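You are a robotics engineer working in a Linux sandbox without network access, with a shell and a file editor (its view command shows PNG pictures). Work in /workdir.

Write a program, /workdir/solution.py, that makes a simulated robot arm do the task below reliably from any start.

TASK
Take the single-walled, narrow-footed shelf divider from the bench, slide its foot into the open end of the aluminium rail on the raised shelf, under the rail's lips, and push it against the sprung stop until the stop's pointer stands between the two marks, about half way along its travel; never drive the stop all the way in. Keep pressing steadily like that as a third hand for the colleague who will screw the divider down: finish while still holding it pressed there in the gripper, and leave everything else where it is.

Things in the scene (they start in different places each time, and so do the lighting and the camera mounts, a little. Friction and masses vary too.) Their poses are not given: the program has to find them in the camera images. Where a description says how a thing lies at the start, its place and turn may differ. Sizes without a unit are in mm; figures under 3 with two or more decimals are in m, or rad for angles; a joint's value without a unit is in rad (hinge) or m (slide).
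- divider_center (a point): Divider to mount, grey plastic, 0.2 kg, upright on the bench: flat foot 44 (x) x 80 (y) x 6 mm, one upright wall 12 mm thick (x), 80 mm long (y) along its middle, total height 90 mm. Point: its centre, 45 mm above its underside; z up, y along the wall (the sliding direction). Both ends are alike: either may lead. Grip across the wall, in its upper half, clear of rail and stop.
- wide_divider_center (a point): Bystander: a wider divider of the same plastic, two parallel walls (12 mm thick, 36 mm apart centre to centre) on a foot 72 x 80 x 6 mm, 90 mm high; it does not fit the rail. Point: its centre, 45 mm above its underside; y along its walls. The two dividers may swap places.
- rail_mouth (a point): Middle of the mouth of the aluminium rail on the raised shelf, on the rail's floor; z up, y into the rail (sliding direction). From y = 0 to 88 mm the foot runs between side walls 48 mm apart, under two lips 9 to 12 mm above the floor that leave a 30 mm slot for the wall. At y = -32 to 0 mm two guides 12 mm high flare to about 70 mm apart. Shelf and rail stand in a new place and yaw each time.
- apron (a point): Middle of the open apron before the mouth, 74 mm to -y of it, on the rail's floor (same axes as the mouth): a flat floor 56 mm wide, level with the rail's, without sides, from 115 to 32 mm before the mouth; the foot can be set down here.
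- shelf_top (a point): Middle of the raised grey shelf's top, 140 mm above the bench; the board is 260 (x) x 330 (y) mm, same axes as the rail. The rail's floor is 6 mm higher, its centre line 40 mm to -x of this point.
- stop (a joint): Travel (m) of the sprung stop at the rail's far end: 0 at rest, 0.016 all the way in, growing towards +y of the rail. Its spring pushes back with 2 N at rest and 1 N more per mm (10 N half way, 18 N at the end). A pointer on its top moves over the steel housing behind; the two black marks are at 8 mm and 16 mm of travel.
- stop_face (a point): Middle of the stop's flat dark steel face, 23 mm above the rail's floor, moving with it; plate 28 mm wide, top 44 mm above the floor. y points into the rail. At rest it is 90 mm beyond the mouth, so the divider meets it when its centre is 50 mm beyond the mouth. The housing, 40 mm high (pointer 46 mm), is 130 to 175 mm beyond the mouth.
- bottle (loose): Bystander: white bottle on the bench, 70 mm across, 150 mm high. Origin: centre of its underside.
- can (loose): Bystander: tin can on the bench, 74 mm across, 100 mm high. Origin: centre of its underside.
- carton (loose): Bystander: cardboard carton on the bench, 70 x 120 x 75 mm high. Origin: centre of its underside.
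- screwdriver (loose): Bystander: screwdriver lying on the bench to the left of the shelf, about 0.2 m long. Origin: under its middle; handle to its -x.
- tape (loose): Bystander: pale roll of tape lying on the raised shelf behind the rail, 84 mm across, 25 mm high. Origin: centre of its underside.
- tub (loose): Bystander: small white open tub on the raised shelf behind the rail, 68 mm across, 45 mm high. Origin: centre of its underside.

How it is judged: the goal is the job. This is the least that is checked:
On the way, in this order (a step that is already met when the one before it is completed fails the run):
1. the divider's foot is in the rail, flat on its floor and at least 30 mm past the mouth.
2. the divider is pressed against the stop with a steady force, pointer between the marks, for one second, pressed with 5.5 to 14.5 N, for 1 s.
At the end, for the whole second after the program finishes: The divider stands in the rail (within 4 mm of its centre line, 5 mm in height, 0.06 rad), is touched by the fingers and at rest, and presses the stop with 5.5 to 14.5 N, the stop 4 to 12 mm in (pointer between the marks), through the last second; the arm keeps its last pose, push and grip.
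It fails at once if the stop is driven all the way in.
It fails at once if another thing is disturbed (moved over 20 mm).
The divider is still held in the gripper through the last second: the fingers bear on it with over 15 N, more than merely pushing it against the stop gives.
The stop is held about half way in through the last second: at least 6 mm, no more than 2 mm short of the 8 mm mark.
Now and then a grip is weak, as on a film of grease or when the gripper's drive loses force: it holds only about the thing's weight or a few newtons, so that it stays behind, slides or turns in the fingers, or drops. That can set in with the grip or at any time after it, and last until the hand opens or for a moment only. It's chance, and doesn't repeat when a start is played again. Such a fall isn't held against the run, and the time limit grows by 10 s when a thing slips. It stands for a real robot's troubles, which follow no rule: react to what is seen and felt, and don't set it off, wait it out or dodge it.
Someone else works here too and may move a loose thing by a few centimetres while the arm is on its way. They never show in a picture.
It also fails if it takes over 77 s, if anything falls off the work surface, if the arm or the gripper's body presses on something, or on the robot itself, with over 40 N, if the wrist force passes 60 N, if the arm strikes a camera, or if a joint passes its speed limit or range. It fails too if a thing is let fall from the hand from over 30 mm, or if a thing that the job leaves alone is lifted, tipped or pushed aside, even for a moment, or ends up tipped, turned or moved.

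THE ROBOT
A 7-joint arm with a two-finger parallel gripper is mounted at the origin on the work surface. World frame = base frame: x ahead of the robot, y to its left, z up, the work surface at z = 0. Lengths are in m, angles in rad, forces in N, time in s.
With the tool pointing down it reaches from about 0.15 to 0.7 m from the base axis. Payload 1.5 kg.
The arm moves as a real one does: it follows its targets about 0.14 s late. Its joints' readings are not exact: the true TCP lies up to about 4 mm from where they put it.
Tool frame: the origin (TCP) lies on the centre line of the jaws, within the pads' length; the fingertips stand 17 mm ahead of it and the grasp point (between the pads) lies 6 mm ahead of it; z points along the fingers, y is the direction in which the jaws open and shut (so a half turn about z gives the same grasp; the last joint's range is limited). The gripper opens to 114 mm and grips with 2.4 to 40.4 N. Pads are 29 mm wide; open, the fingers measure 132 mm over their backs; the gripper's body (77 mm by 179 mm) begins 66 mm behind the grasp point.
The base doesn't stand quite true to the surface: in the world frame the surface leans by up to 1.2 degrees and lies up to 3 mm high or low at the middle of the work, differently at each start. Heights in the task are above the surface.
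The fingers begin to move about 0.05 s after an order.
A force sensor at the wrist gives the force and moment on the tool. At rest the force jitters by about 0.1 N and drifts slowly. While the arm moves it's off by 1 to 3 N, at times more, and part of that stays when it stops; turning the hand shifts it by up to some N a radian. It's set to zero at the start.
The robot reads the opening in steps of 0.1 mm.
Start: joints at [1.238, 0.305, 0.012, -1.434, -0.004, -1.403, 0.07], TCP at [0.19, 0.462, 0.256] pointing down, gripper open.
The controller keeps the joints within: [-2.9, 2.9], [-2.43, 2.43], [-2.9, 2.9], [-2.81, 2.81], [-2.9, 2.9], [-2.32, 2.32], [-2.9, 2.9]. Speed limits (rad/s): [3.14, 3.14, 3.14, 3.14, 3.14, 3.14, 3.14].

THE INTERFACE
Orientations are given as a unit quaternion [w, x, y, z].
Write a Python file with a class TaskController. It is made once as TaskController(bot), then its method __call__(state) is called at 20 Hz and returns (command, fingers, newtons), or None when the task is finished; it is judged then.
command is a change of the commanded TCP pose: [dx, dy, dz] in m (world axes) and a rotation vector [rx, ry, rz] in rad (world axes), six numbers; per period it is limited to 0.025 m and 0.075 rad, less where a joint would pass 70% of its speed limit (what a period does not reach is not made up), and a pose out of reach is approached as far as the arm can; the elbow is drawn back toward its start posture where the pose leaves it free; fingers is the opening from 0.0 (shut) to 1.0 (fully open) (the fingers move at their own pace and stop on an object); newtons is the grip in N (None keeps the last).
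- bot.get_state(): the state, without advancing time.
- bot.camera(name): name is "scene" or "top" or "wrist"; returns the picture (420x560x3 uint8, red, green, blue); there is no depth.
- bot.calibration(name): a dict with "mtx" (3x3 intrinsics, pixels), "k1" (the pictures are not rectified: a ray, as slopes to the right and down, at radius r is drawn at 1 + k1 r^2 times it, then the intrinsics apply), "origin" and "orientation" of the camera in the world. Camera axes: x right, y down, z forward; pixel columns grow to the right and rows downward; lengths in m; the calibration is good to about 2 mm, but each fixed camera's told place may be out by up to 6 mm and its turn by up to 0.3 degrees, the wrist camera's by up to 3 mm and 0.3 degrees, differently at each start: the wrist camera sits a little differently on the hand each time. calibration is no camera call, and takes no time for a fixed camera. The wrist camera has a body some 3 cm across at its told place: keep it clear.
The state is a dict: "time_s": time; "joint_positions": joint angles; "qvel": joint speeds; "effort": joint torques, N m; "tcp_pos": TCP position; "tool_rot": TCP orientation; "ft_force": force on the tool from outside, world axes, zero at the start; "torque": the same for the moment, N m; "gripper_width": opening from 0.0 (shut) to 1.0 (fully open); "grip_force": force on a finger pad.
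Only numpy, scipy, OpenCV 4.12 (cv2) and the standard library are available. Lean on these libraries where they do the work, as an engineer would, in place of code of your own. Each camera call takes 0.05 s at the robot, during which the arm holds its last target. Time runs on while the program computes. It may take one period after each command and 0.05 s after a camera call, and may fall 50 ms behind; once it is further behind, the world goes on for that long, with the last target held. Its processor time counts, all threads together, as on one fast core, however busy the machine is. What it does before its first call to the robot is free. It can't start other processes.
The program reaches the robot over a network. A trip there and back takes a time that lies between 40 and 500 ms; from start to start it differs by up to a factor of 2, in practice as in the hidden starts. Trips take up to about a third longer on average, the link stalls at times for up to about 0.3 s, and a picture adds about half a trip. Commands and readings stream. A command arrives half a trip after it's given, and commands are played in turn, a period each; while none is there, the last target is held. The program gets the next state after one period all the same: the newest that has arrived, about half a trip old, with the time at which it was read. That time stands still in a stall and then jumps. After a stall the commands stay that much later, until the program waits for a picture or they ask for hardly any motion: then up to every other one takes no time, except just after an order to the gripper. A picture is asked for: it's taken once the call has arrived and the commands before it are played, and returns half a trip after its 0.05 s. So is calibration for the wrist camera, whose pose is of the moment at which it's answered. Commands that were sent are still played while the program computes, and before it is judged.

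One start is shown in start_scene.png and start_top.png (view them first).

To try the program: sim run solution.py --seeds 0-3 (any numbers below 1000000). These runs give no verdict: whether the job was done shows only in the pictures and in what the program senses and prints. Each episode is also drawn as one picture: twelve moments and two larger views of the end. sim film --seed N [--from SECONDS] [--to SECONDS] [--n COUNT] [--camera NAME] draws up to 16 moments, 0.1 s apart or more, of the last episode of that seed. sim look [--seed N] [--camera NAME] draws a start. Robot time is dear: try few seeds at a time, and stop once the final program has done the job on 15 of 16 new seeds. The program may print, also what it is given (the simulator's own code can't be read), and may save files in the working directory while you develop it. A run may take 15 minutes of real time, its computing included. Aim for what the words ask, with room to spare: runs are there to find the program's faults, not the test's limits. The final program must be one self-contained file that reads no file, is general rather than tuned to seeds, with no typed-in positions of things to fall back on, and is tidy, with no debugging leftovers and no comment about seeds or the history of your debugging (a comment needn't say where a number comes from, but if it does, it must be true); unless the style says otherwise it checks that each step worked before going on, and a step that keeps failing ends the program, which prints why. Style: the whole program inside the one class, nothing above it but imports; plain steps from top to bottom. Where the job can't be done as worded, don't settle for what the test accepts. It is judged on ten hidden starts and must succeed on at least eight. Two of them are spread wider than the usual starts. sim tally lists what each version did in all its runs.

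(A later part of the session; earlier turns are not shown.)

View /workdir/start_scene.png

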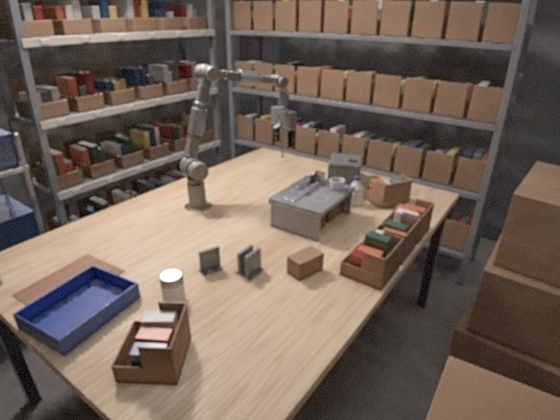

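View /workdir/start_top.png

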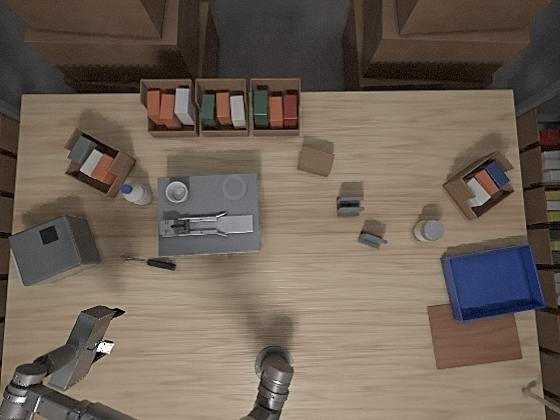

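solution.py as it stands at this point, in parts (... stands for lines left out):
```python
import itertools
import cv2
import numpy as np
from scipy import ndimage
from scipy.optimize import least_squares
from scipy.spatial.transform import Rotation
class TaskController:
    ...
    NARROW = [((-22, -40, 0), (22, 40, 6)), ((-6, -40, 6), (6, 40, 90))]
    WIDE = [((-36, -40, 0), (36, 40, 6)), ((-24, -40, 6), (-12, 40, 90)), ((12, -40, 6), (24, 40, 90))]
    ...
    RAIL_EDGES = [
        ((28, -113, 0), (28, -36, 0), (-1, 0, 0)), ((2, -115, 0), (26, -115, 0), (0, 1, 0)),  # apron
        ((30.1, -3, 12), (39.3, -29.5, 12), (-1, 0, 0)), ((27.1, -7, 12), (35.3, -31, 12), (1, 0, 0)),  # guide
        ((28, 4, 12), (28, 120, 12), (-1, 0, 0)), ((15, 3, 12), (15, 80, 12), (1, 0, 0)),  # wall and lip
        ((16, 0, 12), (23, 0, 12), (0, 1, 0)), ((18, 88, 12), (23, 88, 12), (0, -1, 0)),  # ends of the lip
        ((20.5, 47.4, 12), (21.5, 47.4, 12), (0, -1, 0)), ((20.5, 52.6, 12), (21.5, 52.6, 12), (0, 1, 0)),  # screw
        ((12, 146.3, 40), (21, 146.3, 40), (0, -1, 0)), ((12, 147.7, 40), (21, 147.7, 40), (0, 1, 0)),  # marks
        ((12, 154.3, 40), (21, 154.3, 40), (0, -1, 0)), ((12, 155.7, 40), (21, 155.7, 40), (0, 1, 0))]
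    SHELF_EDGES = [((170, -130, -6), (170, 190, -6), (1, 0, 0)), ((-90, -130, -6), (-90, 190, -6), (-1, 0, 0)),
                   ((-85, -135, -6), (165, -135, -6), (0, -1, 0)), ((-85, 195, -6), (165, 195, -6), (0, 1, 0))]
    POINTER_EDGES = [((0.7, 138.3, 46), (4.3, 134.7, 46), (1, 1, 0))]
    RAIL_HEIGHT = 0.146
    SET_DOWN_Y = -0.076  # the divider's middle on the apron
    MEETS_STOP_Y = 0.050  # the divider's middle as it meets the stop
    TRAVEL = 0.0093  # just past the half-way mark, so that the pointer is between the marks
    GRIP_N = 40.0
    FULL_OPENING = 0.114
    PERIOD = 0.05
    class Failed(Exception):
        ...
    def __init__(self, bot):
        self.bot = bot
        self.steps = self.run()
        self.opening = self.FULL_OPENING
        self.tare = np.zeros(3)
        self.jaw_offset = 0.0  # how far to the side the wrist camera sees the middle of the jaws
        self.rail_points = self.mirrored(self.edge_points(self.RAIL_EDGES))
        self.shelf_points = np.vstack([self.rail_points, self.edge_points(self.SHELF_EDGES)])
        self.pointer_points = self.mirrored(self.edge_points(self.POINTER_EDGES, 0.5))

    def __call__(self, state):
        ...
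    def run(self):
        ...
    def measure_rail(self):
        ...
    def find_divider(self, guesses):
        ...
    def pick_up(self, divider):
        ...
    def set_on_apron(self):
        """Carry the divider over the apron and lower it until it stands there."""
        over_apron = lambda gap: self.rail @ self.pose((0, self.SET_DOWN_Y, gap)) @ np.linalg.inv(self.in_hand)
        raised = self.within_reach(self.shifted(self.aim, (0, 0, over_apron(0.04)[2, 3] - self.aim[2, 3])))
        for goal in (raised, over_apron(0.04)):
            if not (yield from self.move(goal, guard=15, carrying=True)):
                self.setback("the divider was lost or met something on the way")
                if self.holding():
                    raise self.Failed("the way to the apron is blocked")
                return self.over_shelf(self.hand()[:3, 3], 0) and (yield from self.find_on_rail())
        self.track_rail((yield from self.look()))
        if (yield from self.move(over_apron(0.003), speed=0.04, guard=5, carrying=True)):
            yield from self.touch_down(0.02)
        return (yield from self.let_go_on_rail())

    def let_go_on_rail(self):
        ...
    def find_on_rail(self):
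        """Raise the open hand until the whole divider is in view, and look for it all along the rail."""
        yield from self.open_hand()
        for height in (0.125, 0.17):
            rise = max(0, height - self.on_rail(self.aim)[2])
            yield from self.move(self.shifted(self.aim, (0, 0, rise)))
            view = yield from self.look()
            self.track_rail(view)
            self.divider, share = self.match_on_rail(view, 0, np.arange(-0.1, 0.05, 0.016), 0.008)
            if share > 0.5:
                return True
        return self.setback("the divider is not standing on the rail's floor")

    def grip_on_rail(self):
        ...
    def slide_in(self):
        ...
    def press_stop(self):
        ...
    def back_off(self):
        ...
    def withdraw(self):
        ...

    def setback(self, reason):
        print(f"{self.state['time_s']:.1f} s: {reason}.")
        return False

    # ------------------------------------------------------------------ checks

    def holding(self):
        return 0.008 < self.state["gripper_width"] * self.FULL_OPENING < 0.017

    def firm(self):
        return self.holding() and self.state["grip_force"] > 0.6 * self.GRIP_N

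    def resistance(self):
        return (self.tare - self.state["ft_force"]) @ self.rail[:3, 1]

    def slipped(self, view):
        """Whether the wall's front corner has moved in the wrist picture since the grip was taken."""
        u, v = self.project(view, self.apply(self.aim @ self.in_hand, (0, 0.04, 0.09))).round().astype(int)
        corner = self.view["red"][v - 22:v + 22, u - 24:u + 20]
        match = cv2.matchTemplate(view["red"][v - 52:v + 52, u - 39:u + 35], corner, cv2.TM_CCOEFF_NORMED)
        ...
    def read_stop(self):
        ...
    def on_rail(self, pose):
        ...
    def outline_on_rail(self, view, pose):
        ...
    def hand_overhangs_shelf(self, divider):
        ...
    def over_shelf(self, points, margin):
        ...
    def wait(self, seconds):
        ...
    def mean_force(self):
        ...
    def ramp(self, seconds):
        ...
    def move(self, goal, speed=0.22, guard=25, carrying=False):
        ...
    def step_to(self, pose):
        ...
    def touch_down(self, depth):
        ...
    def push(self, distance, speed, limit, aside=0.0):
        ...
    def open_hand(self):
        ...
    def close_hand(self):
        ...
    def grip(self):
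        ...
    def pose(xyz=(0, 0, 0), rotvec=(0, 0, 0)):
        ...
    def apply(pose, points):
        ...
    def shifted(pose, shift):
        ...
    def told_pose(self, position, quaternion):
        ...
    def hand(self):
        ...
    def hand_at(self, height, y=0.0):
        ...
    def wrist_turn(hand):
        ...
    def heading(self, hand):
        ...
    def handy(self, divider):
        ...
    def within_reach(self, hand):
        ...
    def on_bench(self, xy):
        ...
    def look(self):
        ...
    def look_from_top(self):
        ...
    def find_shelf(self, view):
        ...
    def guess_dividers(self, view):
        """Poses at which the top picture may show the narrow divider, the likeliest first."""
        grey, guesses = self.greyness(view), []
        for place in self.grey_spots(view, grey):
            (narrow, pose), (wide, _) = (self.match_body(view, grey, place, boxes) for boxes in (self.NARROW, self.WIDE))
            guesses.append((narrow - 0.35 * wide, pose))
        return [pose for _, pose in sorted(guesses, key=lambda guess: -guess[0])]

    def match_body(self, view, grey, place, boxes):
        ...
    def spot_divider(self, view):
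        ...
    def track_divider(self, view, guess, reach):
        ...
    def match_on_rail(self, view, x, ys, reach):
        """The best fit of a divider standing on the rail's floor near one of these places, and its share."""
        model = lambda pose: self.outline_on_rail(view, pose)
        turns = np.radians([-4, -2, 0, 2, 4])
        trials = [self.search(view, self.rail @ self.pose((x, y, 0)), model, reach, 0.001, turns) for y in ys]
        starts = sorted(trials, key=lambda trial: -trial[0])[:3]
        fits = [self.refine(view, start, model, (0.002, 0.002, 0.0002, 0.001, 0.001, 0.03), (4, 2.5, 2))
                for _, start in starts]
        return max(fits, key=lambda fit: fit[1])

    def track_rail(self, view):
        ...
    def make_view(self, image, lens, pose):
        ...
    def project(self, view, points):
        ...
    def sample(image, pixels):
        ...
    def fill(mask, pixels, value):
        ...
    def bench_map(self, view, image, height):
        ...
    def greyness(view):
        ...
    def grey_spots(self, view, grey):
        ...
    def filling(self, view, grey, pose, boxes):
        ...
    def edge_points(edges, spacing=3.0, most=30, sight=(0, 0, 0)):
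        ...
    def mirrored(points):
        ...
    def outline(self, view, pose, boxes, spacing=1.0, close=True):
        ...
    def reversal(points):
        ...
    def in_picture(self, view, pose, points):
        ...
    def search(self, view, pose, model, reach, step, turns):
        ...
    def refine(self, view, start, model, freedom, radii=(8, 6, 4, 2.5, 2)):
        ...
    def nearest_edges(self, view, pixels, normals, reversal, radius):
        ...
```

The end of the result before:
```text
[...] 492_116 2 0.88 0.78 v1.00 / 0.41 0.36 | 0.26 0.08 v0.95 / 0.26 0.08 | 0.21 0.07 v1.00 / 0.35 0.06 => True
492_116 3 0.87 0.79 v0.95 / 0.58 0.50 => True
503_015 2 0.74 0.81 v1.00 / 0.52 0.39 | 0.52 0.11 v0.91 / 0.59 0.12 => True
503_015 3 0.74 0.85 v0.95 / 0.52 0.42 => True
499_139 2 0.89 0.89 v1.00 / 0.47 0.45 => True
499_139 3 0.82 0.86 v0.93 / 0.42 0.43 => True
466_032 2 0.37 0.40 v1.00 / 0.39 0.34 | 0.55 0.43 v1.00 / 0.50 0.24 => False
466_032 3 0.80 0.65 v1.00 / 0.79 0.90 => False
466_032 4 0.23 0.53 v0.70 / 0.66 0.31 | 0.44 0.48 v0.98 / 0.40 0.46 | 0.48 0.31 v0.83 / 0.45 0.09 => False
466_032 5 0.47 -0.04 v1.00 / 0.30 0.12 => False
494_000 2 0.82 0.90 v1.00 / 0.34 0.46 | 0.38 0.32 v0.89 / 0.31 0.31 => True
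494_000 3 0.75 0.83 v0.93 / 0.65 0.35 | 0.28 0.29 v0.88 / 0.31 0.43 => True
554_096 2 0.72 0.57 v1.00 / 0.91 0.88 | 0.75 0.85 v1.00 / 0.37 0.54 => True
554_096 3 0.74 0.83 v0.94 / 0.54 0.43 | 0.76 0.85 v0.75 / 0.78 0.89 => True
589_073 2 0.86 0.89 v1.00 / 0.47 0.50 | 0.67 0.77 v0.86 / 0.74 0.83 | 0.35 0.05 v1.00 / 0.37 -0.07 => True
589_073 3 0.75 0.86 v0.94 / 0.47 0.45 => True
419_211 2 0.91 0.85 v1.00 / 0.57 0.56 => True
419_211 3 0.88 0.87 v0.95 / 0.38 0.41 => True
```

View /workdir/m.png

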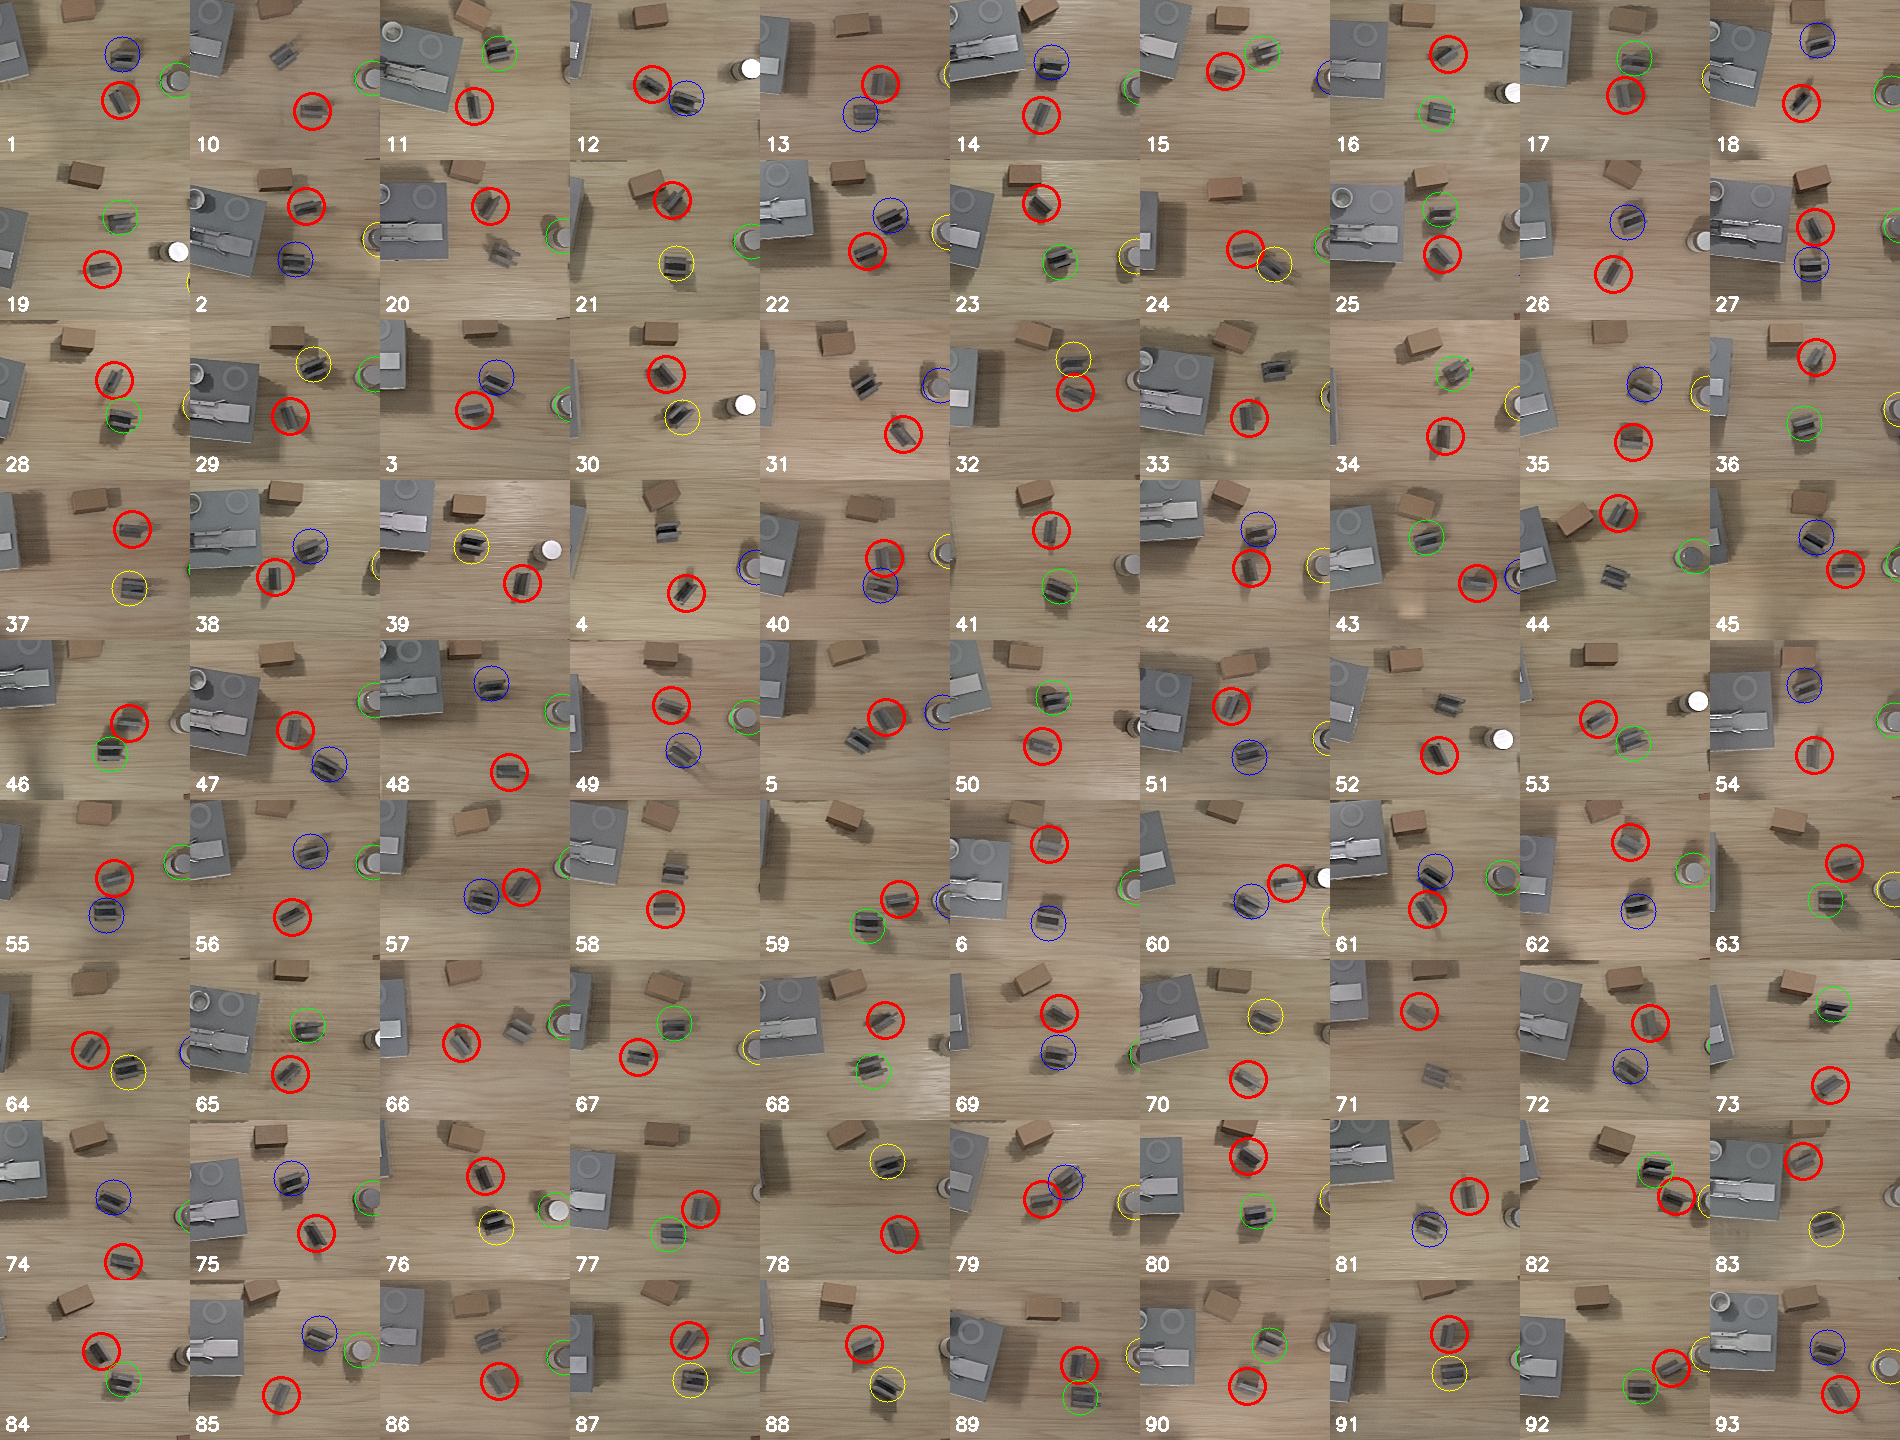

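```bash
cd /workdir; python3 - <<'E'
s=open('solution.py').read()
def rep(a,b):
    global s
    assert s.count(a)==1,a
    s=s.replace(a,b)
rep('''        if (yield from self.move(over_apron(0.003), speed=0.04, guard=5, carrying=True)):
            yield from self.touch_down(0.02)
''','''        yield from self.move(over_apron(0.003), speed=0.04, guard=6, carrying=True)
        if self.holding():
            yield from self.touch_down(self.on_rail(self.aim @ self.in_hand)[2] + 0.017)
''')
rep('''        self.tare = np.zeros(3)
''','''        self.state = None
        self.aim = None  # where the commands given so far put the hand
        self.lens = self.mount = None  # the wrist camera's calibration, and its pose on the hand
        self.rail = None
        self.divider = None  # where it stands, when it is not held
        self.in_hand = None  # its pose in the hand, when it is held
        self.grip_view = None  # the wrist picture taken as the grip closed
        self.tare = np.zeros(3)  # the wrist force with the hand free over the rail
''')
s=s.replace("self.view","self.grip_view")
rep("    def holding(self):\n",'    def holding(self):\n        """Whether the jaws are stopped by something as thick as the wall."""\n')
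rep("    def resistance(self):\n",'    def resistance(self):\n        """The force against the hand along the rail."""\n')
rep('''        return self.setback("the divider is not standing on the rail's floor")''','''        return self.setback("the divider is not standing on the rail's floor")''')
rep("self.search(view, self.rail @ self.pose((x, y, 0)), model, reach, 0.001, turns) for y in ys]","self.search(view, self.rail @ self.pose((x, y, 0)), model, reach, 0.001, turns) for y in ys]")
rep("""            (narrow, pose), (wide, _) = (self.match_body(view, grey, place, boxes) for boxes in (self.NARROW, self.WIDE))
""","""            narrow, pose = self.match_body(view, grey, place, self.NARROW)
            wide, _ = self.match_body(view, grey, place, self.WIDE)
""")
rep("""self.setback("the divider was lost or met something on the way")
                if self.holding():
                    raise self.Failed("the way to the apron is blocked")
""","""if self.holding():
                    raise self.Failed("the way to the apron is blocked")
                self.setback("the divider has dropped out of the hand")
""")
open('solution.py','w').write(s)
E
sed -n 35,420p solution.py; awk 'length>120' solution.py
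```

```text
    MEETS_STOP_Y = 0.050  # the divider's middle as it meets the stop
    TRAVEL = 0.0093  # just past the half-way mark, so that the pointer is between the marks
    GRIP_N = 40.0
    FULL_OPENING = 0.114
    PERIOD = 0.05

    class Failed(Exception):
        """A step that cannot be done."""

    def __init__(self, bot):
        self.bot = bot
        self.steps = self.run()
        self.opening = self.FULL_OPENING
        self.state = None
        self.aim = None  # where the commands given so far put the hand
        self.lens = self.mount = None  # the wrist camera's calibration, and its pose on the hand
        self.rail = None
        self.divider = None  # where it stands, when it is not held
        self.in_hand = None  # its pose in the hand, when it is held
        self.grip_view = None  # the wrist picture taken as the grip closed
        self.tare = np.zeros(3)  # the wrist force with the hand free over the rail
        self.jaw_offset = 0.0  # how far to the side the wrist camera sees the middle of the jaws
        self.rail_points = self.mirrored(self.edge_points(self.RAIL_EDGES))
        self.shelf_points = np.vstack([self.rail_points, self.edge_points(self.SHELF_EDGES)])
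        self.pointer_points = self.mirrored(self.edge_points(self.POINTER_EDGES, 0.5))

    def __call__(self, state):
        self.state = state
        try:
            command = next(self.steps, None)
        except self.Failed as reason:
            print(f"Gave up: {reason}.")
            return None
        return None if command is None else (command, self.opening / self.FULL_OPENING, self.GRIP_N)

    # ------------------------------------------------------------------ the job

    def run(self):
        self.aim = self.hand()
        self.lens = self.bot.calibration("wrist")
        self.mount = np.linalg.inv(self.aim) @ self.told_pose(self.lens["origin"], self.lens["orientation"])
        top = self.look_from_top()
        self.rail = self.find_shelf(top)
        guesses = self.guess_dividers(top)
        yield from self.measure_rail()
        for _ in range(4):
            divider = yield from self.find_divider(guesses)
            if (yield from self.pick_up(divider)) and (yield from self.set_on_apron()):
                break
            guesses = [self.on_bench(self.hand()[:2, 3]), divider] + guesses
            yield from self.withdraw()
        else:
            raise self.Failed("could not bring the divider to the apron")
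        for _ in range(5):
            if (yield from self.grip_on_rail()) and (yield from self.slide_in()) and (yield from self.press_stop()):
                return
            yield from self.back_off()
        raise self.Failed("could not slide the divider in and hold it against the stop")

    def measure_rail(self):
        """Place and lean of the rail, from a wrist picture of the whole shelf."""
        for height in (0.22, 0.19, 0.25):
            yield from self.move(self.within_reach(self.rail @ self.hand_at(height, y=0.035)))
            view = yield from self.look()
            model = lambda _: self.shelf_points
            _, rail = self.search(view, self.rail, model, 0.026, 0.002, np.radians(np.arange(-3, 4)))
            rail, share = self.refine(view, rail, model, (0.01, 0.01, 0.01, 0.02, 0.02, 0.05))
            if share > 0.6:
                self.rail = rail
                return
        raise self.Failed("the wrist camera does not make out the rail")

    def find_divider(self, guesses):
        """Look at the likely places in turn until the wrist camera shows the narrow divider."""
        self.opening = 0.08
        for guess in guesses[:4]:
            yield from self.move(self.within_reach(self.handy(guess) @ self.hand_at(0.255)))
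            divider = self.spot_divider((yield from self.look()))
            if divider is not None:
                return divider
        raise self.Failed("the narrow divider is not to be seen standing on the bench")

    def pick_up(self, divider):
        """Grip the wall and raise the divider, making sure that it comes along."""
        self.opening = 0.046
        for _ in range(4):
            yield from self.move(self.handy(divider) @ self.hand_at(0.122))
            view = yield from self.look()
            seen = self.track_divider(view, divider, 0.012)
            if seen is None:
                seen = self.spot_divider(view)
            if seen is None:
                return self.setback("the divider is no longer under the hand")
            shift, divider = np.linalg.norm(seen[:2, 3] - divider[:2, 3]), self.handy(seen)
            if shift < 0.008:
                break
        else:
            return self.setback("the divider does not stay in one place")
        height = 0.066
        if self.hand_overhangs_shelf(divider):
            height = 0.084 + self.on_bench(divider[:2, 3])[2, 3] - divider[2, 3]
        yield from self.move(divider @ self.hand_at(0.112))
        if not (yield from self.move(divider @ self.hand_at(height), speed=0.04, guard=8)):
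            return self.setback("the fingers met something on the way down")
        self.divider = self.track_divider((yield from self.look()), divider, 0.002)
        if self.divider is None:
            return self.setback("the divider is not between the fingers")
        if not (yield from self.grip()):
            return False
        yield from self.move(self.shifted(self.aim, (0, 0, 0.015)))
        if self.slipped((yield from self.look())) or not self.firm():
            yield from self.touch_down(0.017)
            return self.setback("the divider is not held fast as it is lifted")
        return True

    def set_on_apron(self):
        """Carry the divider over the apron and lower it until it stands there."""
        over_apron = lambda gap: self.rail @ self.pose((0, self.SET_DOWN_Y, gap)) @ np.linalg.inv(self.in_hand)
        raised = self.within_reach(self.shifted(self.aim, (0, 0, over_apron(0.04)[2, 3] - self.aim[2, 3])))
        for goal in (raised, over_apron(0.04)):
            if not (yield from self.move(goal, guard=15, carrying=True)):
                if self.holding():
                    raise self.Failed("the way to the apron is blocked")
                self.setback("the divider has dropped out of the hand")
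                return self.over_shelf(self.hand()[:3, 3], 0) and (yield from self.find_on_rail())
        self.track_rail((yield from self.look()))
        yield from self.move(over_apron(0.003), speed=0.04, guard=6, carrying=True)
        if self.holding():
            yield from self.touch_down(self.on_rail(self.aim @ self.in_hand)[2] + 0.017)
        return (yield from self.let_go_on_rail())

    def let_go_on_rail(self):
        """Open the hand and work out where the divider is left standing."""
        held = self.holding()
        yield from self.open_hand()
        if not held:
            return (yield from self.find_on_rail())
        view = yield from self.look()
        self.track_rail(view)
        x, y, _ = self.on_rail(self.aim @ self.in_hand)
        if y > -0.03:
            self.divider = self.rail @ self.pose((0, y, 0))
            return True
        self.divider, share = self.match_on_rail(view, x, [y], 0.003)
        return share > 0.55 or (yield from self.find_on_rail())

    def find_on_rail(self):
        """Raise the open hand until the whole divider is in view, and look for it all along the rail."""
        yield from self.open_hand()
        for height in (0.125, 0.17):
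            rise = max(0, height - self.on_rail(self.aim)[2])
            yield from self.move(self.shifted(self.aim, (0, 0, rise)))
            view = yield from self.look()
            self.track_rail(view)
            self.divider, share = self.match_on_rail(view, 0, np.arange(-0.1, 0.05, 0.016), 0.008)
            if share > 0.5:
                return True
        return self.setback("the divider is not standing on the rail's floor")

    def grip_on_rail(self):
        """Take a fresh, low grip on the divider as it stands flat on the rail's floor."""
        grasp = self.divider @ self.hand_at(0.06)
        drop = self.aim[2, 3] - grasp[2, 3]
        for goal in ([self.shifted(grasp, (0, 0, drop))] if drop > 0.035 else []) + [grasp]:
            if not (yield from self.move(goal, speed=0.05, guard=10)):
                return self.setback("the fingers met something on the way down")
        self.track_rail((yield from self.look()))
        self.tare = yield from self.mean_force()
        return (yield from self.grip())

    def slide_in(self):
        """Line the foot up with the rail, then slide it under the lips to just short of the stop."""
        for goal_y in (-0.05, self.MEETS_STOP_Y - 0.006):
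            x, y, _ = self.on_rail(self.aim @ self.in_hand)
            if goal_y < y + 0.008:
                continue
            free = yield from self.push(goal_y - y, speed=0.04, limit=8, aside=-x if y < -0.042 else 0)
            self.track_rail((yield from self.look()))
            if not free:
                at_stop = self.on_rail(self.aim @ self.in_hand)[1] > 0.03
                return at_stop or self.setback("the foot jams on its way in")
            if not (self.firm() or (yield from self.close_hand())):
                return False
        if self.on_rail(self.aim @ self.in_hand)[1] < 0.03:
            return self.setback("the foot has not gone far enough into the rail")
        return True

    def press_stop(self):
        """Push until the pointer is between the marks, and see that it stays there for a second."""
        distance = self.MEETS_STOP_Y + self.TRAVEL - self.on_rail(self.aim @ self.in_hand)[1]
        yield from self.push(distance, speed=0.018, limit=7)
        for _ in range(7):
            yield from self.wait(0.3)
            readings = []
            while len(readings) < 3:
                travel = yield from self.read_stop()
                if travel is None:
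                    return False
                if abs(travel - self.TRAVEL) > 0.0008:
                    break
                readings.append(travel)
            if len(readings) == 3 and np.ptp(readings) < 0.0005 and self.resistance() > 5.5:
                print(f"Holding the stop {travel * 1000:.1f} mm in; the wrist feels {self.resistance():.1f} N.")
                return True
            # The arm is about as soft as the spring, so a correction must be about twice the shortfall.
            distance = np.clip(2 * (self.TRAVEL - travel), -0.006, 0.011)
            if not (yield from self.push(distance, speed=0.018, limit=16)):
                return self.setback("the stop pushes back too hard")
        return self.setback("the pointer does not settle between the marks")

    def back_off(self):
        """Take the load off the stop or a jam, let go, and see where the divider stands."""
        room = max(0, self.on_rail(self.aim @ self.in_hand)[1] - self.SET_DOWN_Y)
        retreat = min(room, 0.012 + 0.002 * np.clip(self.resistance(), 0, 12))
        yield from self.move(self.shifted(self.aim, -retreat * self.rail[:3, 1]), speed=0.03)
        yield from self.wait(0.3)
        if not (yield from self.let_go_on_rail()):
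            raise self.Failed("the divider has left the rail")

    def withdraw(self):
        """Let go and rise clear of everything."""
        yield from self.open_hand()
        yield from self.move(self.shifted(self.aim, (0, 0, max(0.02, 0.28 - self.aim[2, 3]))), speed=0.15)

    def setback(self, reason):
        print(f"{self.state['time_s']:.1f} s: {reason}.")
        return False

    # ------------------------------------------------------------------ checks

    def holding(self):
        """Whether the jaws are stopped by something as thick as the wall."""
        return 0.008 < self.state["gripper_width"] * self.FULL_OPENING < 0.017

    def firm(self):
        return self.holding() and self.state["grip_force"] > 0.6 * self.GRIP_N

    def resistance(self):
        """The force against the hand along the rail."""
        return (self.tare - self.state["ft_force"]) @ self.rail[:3, 1]

    def slipped(self, view):
        """Whether the wall's front corner has moved in the wrist picture since the grip was taken."""
        u, v = self.project(view, self.apply(self.aim @ self.in_hand, (0, 0.04, 0.09))).round().astype(int)
        corner = self.grip_view["red"][v - 22:v + 22, u - 24:u + 20]
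        match = cv2.matchTemplate(view["red"][v - 52:v + 52, u - 39:u + 35], corner, cv2.TM_CCOEFF_NORMED)
        return match[27:34, 12:19].max() < max(0.4, match.max() - 0.05)

    def read_stop(self):
        """The stop's travel by its pointer, or None if the divider does not keep up with the hand."""
        view = yield from self.look()
        self.track_rail(view)
        model = lambda _: self.pointer_points
        trials = [self.search(view, self.rail @ self.pose((0, y, 0)), model, 0.0004, 0.0004, [0])
                  for y in np.arange(0, 0.0161, 0.0008)]
        _, start = max(trials, key=lambda trial: trial[0])
        pointer, share = self.refine(view, start, model, (0.0005, 0.002, 0, 0, 0, 0), (2.5, 2))
        travel = self.on_rail(pointer)[1]
        lag = self.on_rail(self.aim @ self.in_hand)[1] - self.MEETS_STOP_Y - travel
        if share < 0.4:
            self.setback("the pointer cannot be made out")
            return None
        slipped = lag > 0.005 or not self.firm()
        if slipped or lag < 0:
            self.in_hand = self.in_hand @ self.pose((0, -lag, 0))
        if slipped:
            self.setback("the grip gives way against the stop")
            return None
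        return travel

    def on_rail(self, pose):
        return (np.linalg.inv(self.rail) @ pose)[:3, 3]

    def outline_on_rail(self, view, pose):
        """The divider's edge points, less those that the rail's lips or the stop may hide."""
        points = self.outline(view, pose, self.NARROW)
        x, y, z = self.apply(np.linalg.inv(self.rail) @ pose, points[:, 0]).T
        under_lips = (np.abs(x) > 0.013) & (y > -0.01) & (z < 0.012)
        return points[~under_lips & ((y < 0.078) | (z > 0.05))]

    def hand_overhangs_shelf(self, divider):
        """Whether the gripper's body, with a margin, would be over the shelf when it grips this divider."""
        body = [(x, y, 0) for x in np.linspace(-0.1, 0.1, 9) for y in np.linspace(-0.05, 0.05, 5)]
        return self.over_shelf(self.apply(divider, body), 0).any()

    def over_shelf(self, points, margin):
        local = self.apply(np.linalg.inv(self.rail), points)[..., :2] - (0.04, 0.03)
        return (np.abs(local) < np.add((0.13, 0.165), margin)).all(-1)

    # ------------------------------------------------------------------ motion

    def wait(self, seconds):
        for _ in range(round(seconds / self.PERIOD)):
            yield np.zeros(6)

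    def mean_force(self):
        forces = []
        for command in self.wait(0.2):
            yield command
            forces.append(self.state["ft_force"])
        return np.mean(forces, axis=0)

    def ramp(self, seconds):
        """Smooth progress from 0 to 1, a value a period."""
        u = np.linspace(0, 1, int(np.ceil(seconds / self.PERIOD)) + 1)[1:]
        return u ** 3 * (10 - 15 * u + 6 * u ** 2)

    def move(self, goal, speed=0.22, guard=25, carrying=False):
        """Go straight to a pose. Stops short, giving False, on a force over the guard or a lost load."""
        start, force = self.aim, self.state["ft_force"]
        shift = goal[:3, 3] - start[:3, 3]
        turn = self.heading(goal) - self.heading(start)
        turned = Rotation.from_rotvec((0, 0, turn)) * Rotation.from_matrix(start[:3, :3])
        lean = (Rotation.from_matrix(goal[:3, :3]) * turned.inv()).as_rotvec()
        distance = np.linalg.norm(shift)
        seconds = max(distance / speed, (abs(turn) + np.linalg.norm(lean)) / 0.7, 0.3 + 2 * np.sqrt(distance))
        for u in self.ramp(seconds):
            if np.linalg.norm(self.state["ft_force"] - force) > guard or (carrying and not self.holding()):
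                return False
            pose = self.pose(rotvec=u * lean) @ self.pose(rotvec=(0, 0, u * turn)) @ start
            pose[:3, 3] = start[:3, 3] + u * shift
            yield self.step_to(pose)
        return True

    def step_to(self, pose):
        turn = Rotation.from_matrix(pose[:3, :3] @ self.aim[:3, :3].T).as_rotvec()
        command, self.aim = np.r_[pose[:3, 3] - self.aim[:3, 3], turn], pose
        return command

    def touch_down(self, depth):
        """Creep down until the surface takes the load, at most by depth."""
        force = yield from self.mean_force()
        for _ in range(int(depth / 0.0004)):
            if self.state["ft_force"][2] - force[2] > 4:
                return
            yield self.step_to(self.shifted(self.aim, (0, 0, -0.0004)))

    def push(self, distance, speed, limit, aside=0.0):
        """Move along the rail, squared to it, giving way to its sides and bearing lightly on its floor."""
        axes = self.rail[:3, :3]
        lean = Rotation.from_matrix(axes @ self.hand_at(0)[:3, :3] @ self.aim[:3, :3].T).as_rotvec()
        for part in np.diff(self.ramp(0.4 + abs(distance) / speed), prepend=0):
            if distance > 0 and self.resistance() > limit:
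                return False
            side, _, up = (self.state["ft_force"] - self.tare) @ axes
            give = 3e-5 * np.clip([side - np.clip(side, -2, 2), 0, up - np.clip(up, 0, 3)], -8, 8)
            pose = self.pose(rotvec=part * lean) @ self.aim
            pose[:3, 3] = self.aim[:3, 3] + axes @ (part * np.array([aside, distance, 0]) + give)
            yield self.step_to(pose)
        return True

    def open_hand(self):
        self.opening = max(self.opening, 0.036)
        for command in self.wait(2.0):
            yield command
            if self.state["gripper_width"] * self.FULL_OPENING > 0.032:
                break

    def close_hand(self):
        """Close on the wall. A hold that is not firm is let go and taken anew."""
        for _ in range(4):
            if not self.opening:
                yield from self.open_hand()
            self.opening = 0.0
            for command in self.wait(1.5):
                yield command
                if self.firm():
                    break
            self.grip_view = yield from self.look()
            if self.firm():
                return True
            self.setback("the fingers have no firm hold on the wall")
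            if not self.holding():
                break
        return False

    def grip(self):
        """Grip the standing divider and note how it sits, the jaws having drawn it to their middle."""
        _, y, z = (np.linalg.inv(self.divider) @ self.aim)[:3, 3]
        if not (yield from self.close_hand()):
            return False
        self.in_hand = np.linalg.inv(self.hand_at(z - 0.006, y))
        if not self.over_shelf(self.divider[:3, 3], 0) or self.on_rail(self.divider)[1] < -0.05:
            model = lambda pose: self.outline(self.grip_view, pose, self.NARROW)
            _, start = self.search(self.grip_view, self.aim @ self.in_hand, model, 0.004, 0.0005, [0])
            pose, share = self.refine(self.grip_view, start, model, (0.002, 0.002, 0.0005, 0, 0.003, 0.003), (4, 2.5, 2))
            pose, share = self.refine(self.grip_view, start, model, (0.002, 0.002, 0.0005, 0, 0.003, 0.003), (4, 2.5, 2))
        """Per pixel, from 0 to 1: greyer than the wood. Colour bleeds into small dark things, so darkness counts too."""
```

```bash
cd /workdir; python3 - <<'E'
s=open('solution.py').read()
def rep(a,b):
    global s
    assert s.count(a)==1,a
    s=s.replace(a,b)
rep('''            seen = self.track_divider(view, divider, 0.012)
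            if seen is None:
                seen = self.spot_divider(view)
''','''            spotted = self.spot_divider(view)
            seen = self.track_divider(view, divider if spotted is None else spotted, 0.008)
''')
rep('''            pose, share = self.refine(self.grip_view, start, model, (0.002, 0.002, 0.0005, 0, 0.003, 0.003), (4, 2.5, 2))
''','''            freedom = (0.002, 0.002, 0.0005, 0, 0.003, 0.003)
            pose, share = self.refine(self.grip_view, start, model, freedom, (4, 2.5, 2))
''')
rep("Per pixel, from 0 to 1: greyer than the wood. Colour bleeds into small dark things, so darkness counts too.","Per pixel, 0 to 1: greyer than the wood. Colour bleeds into small dark things, so darkness counts too.")
rep('''        if not self.over_shelf(self.divider[:3, 3], 0) or self.on_rail(self.divider)[1] < -0.05:
''','''        in_rail = self.over_shelf(self.divider[:3, 3], 0) and self.on_rail(self.divider)[1] > -0.05
        if not in_rail:
''')
open('solution.py','w').write(s)
E
awk 'length>120' solution.py; cat solution.py devtail.py > dev.py; mv d/r_* old; sim run dev.py --seeds 100-103 | grep -v -E "drawn|printed"; grep -E "SETBACK|LAG|match_on|track_div" d/r_*.txt | cut -c1-110
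```

```text
seed 100: ran (38.43 s, 1.31 s of it while the program computed)
  peaks (forces smoothed over 0.04 s; joint_speed as a share of its limit): {'wrist_N': 13.57, 'joint_speed': 0.33}
    log 568_022
    Holding the stop 9.2 mm in; the wrist feels 12.5 N.
seed 101: ran (42.28 s, 1.77 s of it while the program computed)
  peaks (forces smoothed over 0.04 s; joint_speed as a share of its limit): {'wrist_N': 12.84, 'joint_speed': 0.42}
    log 503_027
    Holding the stop 8.6 mm in; the wrist feels 12.7 N.
seed 102: ran (37.58 s, 1.35 s of it while the program computed)
  peaks (forces smoothed over 0.04 s; joint_speed as a share of its limit): {'wrist_N': 13.28, 'joint_speed': 0.36}; upsets: ['divider was moved 26 mm at 7.0 s']
    log 515_138
    Holding the stop 9.0 mm in; the wrist feels 11.9 N.
seed 103: ran (37.69 s, 1.7 s of it while the program computed)
  peaks (forces smoothed over 0.04 s; joint_speed as a share of its limit): {'wrist_N': 12.61, 'joint_speed': 0.4}; upsets: ['divider was moved 18 mm at 6.3 s']
    log 597_110
    Holding the stop 9.0 mm in; the wrist feels 12.2 N.
4 run
d/r_503_027.txt:12.27      track_divider 0.88 onrail [-135.6 -411.3 -150.7    0.9   -0.3   30. ] 
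d/r_503_027.txt:14.81      track_divider 0.84 onrail [-135.4 -411.4 -150.3   -0.4    0.1 -149.7] 
d/r_503_027.txt:27.08      match_on_rail 0.65 world [504.5 -48.3 142.8  -0.8  -1.1   4.1] 
d/r_503_027.txt:36.33    LAG 2.9 -0.4 6.4
d/r_503_027.txt:38.23    LAG 6.9 -0.0 10.7
d/r_503_027.txt:39.76    LAG 8.7 0.2 12.6
d/r_503_027.txt:40.31    LAG 8.6 0.2 12.7
d/r_503_027.txt:40.85    LAG 8.6 0.3 12.7
d/r_515_138.txt:10.32      track_divider 0.89 onrail [-185.2 -511.8 -153.7    0.3   -1.2  103.8] 
d/r_515_138.txt:12.71      track_divider 0.88 onrail [-185.  -511.9 -153.2   -0.5    1.   -76. ] 
d/r_515_138.txt:22.94      match_on_rail 0.86 world [498.1  59.9 141.6   0.1  -0.   -4.4] 
d/r_515_138.txt:31.97    LAG 3.4 -0.7 6.5
d/r_515_138.txt:33.81    LAG 7.7 0.1 10.8
d/r_515_138.txt:35.20    LAG 9.0 0.4 12.0
d/r_515_138.txt:35.69    LAG 9.0 0.4 11.9
d/r_515_138.txt:36.18    LAG 9.0 0.5 11.9
d/r_568_022.txt:10.43      track_divider 0.91 onrail [-116.4 -254.2 -147.6    0.8    0.2   80.7] 
d/r_568_022.txt:12.84      track_divider 0.90 onrail [-116.2 -254.  -147.1   -0.9   -0.3  -98.9] 
d/r_568_022.txt:22.56      match_on_rail 0.69 world [551.7 -44.6 145.1  -0.2   0.1 -12.1] 
d/r_568_022.txt:31.42    LAG 3.1 -0.6 6.2
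d/r_568_022.txt:33.26    LAG 7.3 0.1 10.3
d/r_568_022.txt:34.70    LAG 8.3 0.6 11.8
d/r_568_022.txt:36.03    LAG 9.2 0.7 12.5
d/r_568_022.txt:36.53    LAG 9.2 0.8 12.5
d/r_568_022.txt:37.03    LAG 9.2 0.7 12.5
d/r_597_110.txt: 9.52      track_divider 0.70 onrail [-243.8 -516.2 -145.8    0.6   -0.6  128. ] 
d/r_597_110.txt:12.00      track_divider 0.73 onrail [-243.3 -516.2 -145.7   -0.7    0.4  -51.8] 
d/r_597_110.txt:21.68      match_on_rail 0.57 world [610.5  24.6 143.5   0.2  -0.7  10.9] 
d/r_597_110.txt:30.65    LAG 2.8 -0.8 6.2
d/r_597_110.txt:32.48    LAG 6.9 0.0 9.7
d/r_597_110.txt:33.97    LAG 8.1 0.3 11.1
d/r_597_110.txt:35.31    LAG 8.8 0.5 12.1
d/r_597_110.txt:35.80    LAG 8.6 0.5 12.2
d/r_597_110.txt:36.29    LAG 9.0 0.4 12.2
```

```bash
cd /workdir; sim run solution.py --seeds 200-207 | grep -v -E "drawn|printed"
```

```text
seed 200: ran (33.37 s, 1.27 s of it while the program computed)
  peaks (forces smoothed over 0.04 s; joint_speed as a share of its limit): {'wrist_N': 12.68, 'joint_speed': 0.33}
    Holding the stop 8.6 mm in; the wrist feels 11.6 N.
seed 201: ran (55.59 s, 1.59 s of it while the program computed)
  peaks (forces smoothed over 0.04 s; joint_speed as a share of its limit): {'wrist_N': 13.85, 'joint_speed': 0.39}
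    28.9 s: the foot jams on its way in.
    41.3 s: the grip gives way against the stop.
    Holding the stop 9.7 mm in; the wrist feels 12.5 N.
seed 202: ran (43.11 s, 1.44 s of it while the program computed)
  peaks (forces smoothed over 0.04 s; joint_speed as a share of its limit): {'wrist_N': 12.99, 'joint_speed': 0.44}
    Holding the stop 8.7 mm in; the wrist feels 13.0 N.
seed 203: ran (45.4 s, 1.86 s of it while the program computed)
  peaks (forces smoothed over 0.04 s; joint_speed as a share of its limit): {'wrist_N': 12.84, 'joint_speed': 0.38}; upsets: ['divider was moved 23 mm at 8.3 s']
    13.9 s: the fingers have no firm hold on the wall.
    31.5 s: the foot jams on its way in.
    Holding the stop 9.1 mm in; the wrist feels 11.6 N.
seed 204: ran (37.92 s, 1.42 s of it while the program computed)
  peaks (forces smoothed over 0.04 s; joint_speed as a share of its limit): {'wrist_N': 14.84, 'joint_speed': 0.33}
    Holding the stop 9.7 mm in; the wrist feels 13.9 N.
seed 205: ran (41.21 s, 1.82 s of it while the program computed)
  peaks (forces smoothed over 0.04 s; joint_speed as a share of its limit): {'wrist_N': 13.55, 'joint_speed': 0.31}; upsets: ['divider was moved 21 mm at 10.0 s']
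    Holding the stop 8.7 mm in; the wrist feels 12.5 N.
seed 206: ran (36.19 s, 1.7 s of it while the program computed)
  peaks (forces smoothed over 0.04 s; joint_speed as a share of its limit): {'wrist_N': 13.57, 'joint_speed': 0.39}; upsets: ['divider was moved 22 mm at 7.2 s']
    Holding the stop 9.4 mm in; the wrist feels 12.5 N.
seed 207: ran (34.82 s, 1.18 s of it while the program computed)
  peaks (forces smoothed over 0.04 s; joint_speed as a share of its limit): {'wrist_N': 13.72, 'joint_speed': 0.39}; upsets: ['divider was moved 16 mm at 4.9 s']
    Holding the stop 8.7 mm in; the wrist feels 12.4 N.
8 run
```

```bash
cd /workdir; sim film --seed 201 --from 20 --to 34 --n 12 --camera wrist; mv d/r_* old; sim run dev.py --seeds 201 | grep -v -E "drawn|printed"; sim run dev.py --seeds 203 | grep -v -E "drawn|printed"; for f in d/r_*.txt; do echo $f; grep -v -E "spot_" $f | sed -n 10,40p | cut -c1-140; done
```

```text
picture: /workdir/pics/part_0_201.png
seed 201: ran (44.42 s, 1.39 s of it while the program computed)
  peaks (forces smoothed over 0.04 s; joint_speed as a share of its limit): {'wrist_N': 14.53, 'joint_speed': 0.39}
    log 599_001
    29.2 s: the foot jams on its way in.
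    Holding the stop 9.2 mm in; the wrist feels 11.3 N.
1 run
seed 203: ran (35.29 s, 1.83 s of it while the program computed)
  peaks (forces smoothed over 0.04 s; joint_speed as a share of its limit): {'wrist_N': 13.08, 'joint_speed': 0.38}; upsets: ['divider was moved 23 mm at 7.9 s']
    log 481_052
    Holding the stop 9.1 mm in; the wrist feels 11.6 N.
1 run
d/r_481_052.txt
13.62 look 6 [ 445.6 -216.2   70.2 -179.9    0.7   83.8] err [-0.2  0.1 -0.3] F [-0.9  0.7  4.6] w 11.8 g 40.0 q7 -1.85 qv 0.004
13.62      grip 0.62 onrail [  -3.2 -260.1 -147.7   -0.2    0.5    0.8] 
14.66 look 7 [ 445.3 -216.1   85.3 -179.9    0.7   83.9] err [-0.3  0.1  0.1] F [ 0.5 -0.3 -2.4] w 11.8 g 39.9 q7 -1.85 qv 0.004
17.68 look 8 [469.9 -33.4 257.  179.5   0.5  83. ] err [-0.1 -0.6  0.6] F [ 0.3 -0.2 -2.3] w 11.8 g 39.9 q7 -1.42 qv 0.027
17.68      track_rail 0.96 world [478.6  43.3 143.2  -0.5  -0.4  -7.1] 
20.68 look 9 [468.8 -31.6 211.  179.7   0.5  82.9] err [ 0.1  0.4 -0.8] F [ 0.1 -0.1 -0. ] w 36.1 g 0.0 q7 -1.43 qv 0.006
20.68      track_rail 0.93 world [479.   43.5 143.1  -0.5  -0.4  -7. ] 
20.68      match_on_rail 0.62 world [471.  -31.2 143.7  -0.5  -0.4  -7.3] 
21.67 look 10 [470.9 -30.5 210.  179.6   0.5  82.6] err [0.3 0.  0.4] F [ 0.1 -0.3  0.1] w 36.1 g 0.0 q7 -1.43 qv 0.005
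21.67      track_rail 0.94 world [479.2  43.2 143.6  -0.5  -0.4  -7. ] 
22.91 look 11 [470.9 -30.5 210.1 179.6   0.5  82.7] err [-0.  -0.   0.1] F [-0.7 -0.1  0.9] w 11.8 g 40.0 q7 -1.43 qv 0.005
22.91      grip 0.60 onrail [  2.4 -75.1  -0.7  -0.   -0.1  -0.2] 
24.45 look 12 [473.   -5.1 209.9 179.6   0.5  83. ] err [0.3 0.7 0. ] F [ 0.1 -0.6  1.1] w 11.8 g 40.0 q7 -1.38 qv 0.007
24.45      track_rail 0.99 world [479.4  43.2 143.6  -0.5  -0.4  -7. ] 
27.69 look 13 [484.2  87.4 209.1 179.6   0.5  82.9] err [-0.1 -0.1  0. ] F [ 0.1 -0.5  2.8] w 11.8 g 40.0 q7 -1.18 qv 0.008
27.69      track_rail 0.91 world [480.4  42.6 144.   -0.5  -0.4  -7. ] 
29.73 look 14 [486.1  96.7 209.4 179.6   1.1  82.8] err [ 0.1 -5.5  0.2] F [-1.1 -6.8  4.4] w 11.8 g 40.0 q7 -1.16 qv 0.005
29.73      track_rail 0.83 world [480.5  42.4 144.2  -0.5  -0.4  -7. ] 
29.73      read_stop 1.00 onrail [ 0.1  3.6 -0.   0.   0.   0. ] 
29.73    LAG 3.6 -0.3 6.6
31.57 look 15 [486.7 101.1 209.4 179.7   1.1  82.7] err [-0.8 -6.5 -0.5] F [ -2.3 -10.8   4.1] w 11.8 g 40.0 q7 -1.15 qv 0.003
31.57      track_rail 0.81 world [480.6  42.4 144.4  -0.5  -0.4  -7. ] 
31.57      read_stop 1.00 onrail [ 0.2  8.  -0.   0.   0.  -0. ] 
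31.57    LAG 8.0 0.1 10.7
32.92 look 16 [487.  102.1 209.1 179.7   0.7  82.9] err [-0.1 -1.7 -0.5] F [ -2.3 -11.8   3.6] w 11.8 g 40.0 q7 -1.16 qv 0.002
32.92      track_rail 0.80 world [480.4  42.5 144.4  -0.5  -0.4  -7.1] 
32.92      read_stop 1.00 onrail [ 0.1  9.  -0.   0.   0.  -0. ] 
32.92    LAG 9.0 0.4 11.7
33.41 look 17 [487.  102.1 209.1 179.7   0.7  82.9] err [-0.  0.  0.] F [ -2.1 -11.8   3.3] w 11.8 g 40.0 q7 -1.16 qv 0.002
33.41      track_rail 0.86 world [480.3  42.6 144.5  -0.5  -0.4  -7.1] 
33.41      read_stop 1.00 onrail [ 0.1  9.  -0.   0.   0.   0. ] 
d/r_599_001.txt
15.31 look 6 [ 352.  -311.2   75.6 -179.3   -0.3    2.2] err [-0.3 -0.   0.3] F [ 0.9 -0.4 -2.1] w 11.8 g 40.0 q7 -0.74 qv 0.007
20.45 look 7 [598.8 -80.7 255.4 178.4  -1.   93. ] err [ 0.3 -0.2  0.2] F [-0.3  0.1 -1.8] w 11.8 g 40.0 q7 -1.63 qv 0.033
20.45      track_rail 0.91 world [595.8  -1.4 143.1   0.9  -1.5   3.1] 
23.58 look 8 [597.  -78.6 207.1 178.7  -0.9  93.1] err [-1.3  0.1 -1.1] F [-0.3  0.4  0. ] w 36.1 g 0.0 q7 -1.67 qv 0.014
23.58      track_rail 0.93 world [595.5  -1.1 142.6   0.9  -1.5   3.2] 
23.58      match_on_rail 0.67 world [600.  -76.6 141.3   0.8  -1.5   3.3] 
24.52 look 9 [599.8 -77.7 208.3 178.3  -0.8  93.3] err [ 1.2 -0.1  1.1] F [-0.4  0.1 -0.2] w 36.1 g 0.0 q7 -1.67 qv 0.010
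24.52      track_rail 0.93 world [595.8  -1.2 142.5   0.9  -1.5   3.2] 
25.60 look 10 [599.9 -77.8 208.6 178.3  -0.8  93.3] err [ 0.1 -0.1  0.3] F [-0.5  0.   1.5] w 11.8 g 39.7 q7 -1.68 qv 0.008
25.60      grip 0.89 onrail [  1.2 -75.8  -0.3  -0.1  -0.1   0. ] 
27.13 look 11 [598.1 -52.2 208.8 178.4  -0.9  93.3] err [ 0.8  0.1 -0.7] F [ 0.1 -1.   3.3] w 11.8 g 39.7 q7 -1.64 qv 0.006
27.13      track_rail 0.99 world [595.9  -1.3 142.5   0.9  -1.5   3.3] 
29.17 look 12 [594.5 -13.9 209.8 178.6  -1.   93.3] err [-1.4  2.5  0.4] F [-0.3 -0.  -2.2] w 11.8 g 39.9 q7 -1.58 qv 0.009
29.17      track_rail 0.96 world [596.3  -3.  142.1   0.9  -1.5   3.2] 
29.17 SETBACK the foot jams on its way in
30.90 look 13 [596.1 -28.9 210.  178.5  -0.9  93.2] err [ 0.8 -2.6  0.4] F [-0.2  0.1 -0. ] w 36.1 g 0.0 q7 -1.60 qv 0.002
30.90      track_rail 1.00 world [596.1  -1.3 142.2   0.9  -1.5   3.3] 
31.78 look 14 [596.4 -28.5 207.6 178.5  -0.9  93.3] err [-0.2  0.  -0.2] F [-0.4  0.1  0. ] w 36.1 g 0.0 q7 -1.61 qv 0.002
31.78      track_rail 0.99 world [596.1  -1.4 142.1   0.9  -1.5   3.3] 
32.87 look 15 [595.9 -28.7 207.6 178.6  -0.9  93.3] err [-0.5 -0.1  0. ] F [-1.3  0.2  3.3] w 11.8 g 39.8 q7 -1.61 qv 0.001
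35.55 look 16 [591.3  43.5 210.  178.6  -1.   93.5] err [-0.4  2.2 -1.4] F [-0.4 -0.  -2.1] w 11.8 g 39.8 q7 -1.49 qv 0.010
35.55      track_rail 0.86 world [596.9  -2.6 142.7   0.9  -1.5   3.3] 
37.44 look 17 [591.8  50.9 210.6 178.2  -0.6  92.9] err [ 1.2 -4.5  1.8] F [-0.1 -4.8 -1.9] w 11.8 g 39.8 q7 -1.46 qv 0.004
37.44      track_rail 0.86 world [596.8  -1.2 142.4   0.9  -1.5   3.3] 
37.44      read_stop 1.00 onrail [ 0.5  2.5 -0.   0.   0.   0. ] 
37.44    LAG 2.5 0.4 4.9
39.27 look 18 [591.2  55.2 210.8 178.3  -0.3  92.5] err [-0.  -6.6  1.3] F [ 1.2 -9.3 -2.8] w 11.8 g 39.8 q7 -1.44 qv 0.004
39.27      track_rail 0.89 world [596.8  -1.6 142.6   0.9  -1.5   3.2] 
39.27      read_stop 1.00 onrail [ 0.5  7.  -0.   0.   0.   0. ] 
39.27    LAG 7.0 0.3 9.4
40.76 look 19 [591.4  56.7 210.8 178.2  -0.6  93. ] err [ 0.4 -3.1  1.2] F [  1.9 -10.4  -4.1] w 11.8 g 39.8 q7 -1.45 qv 0.001
```

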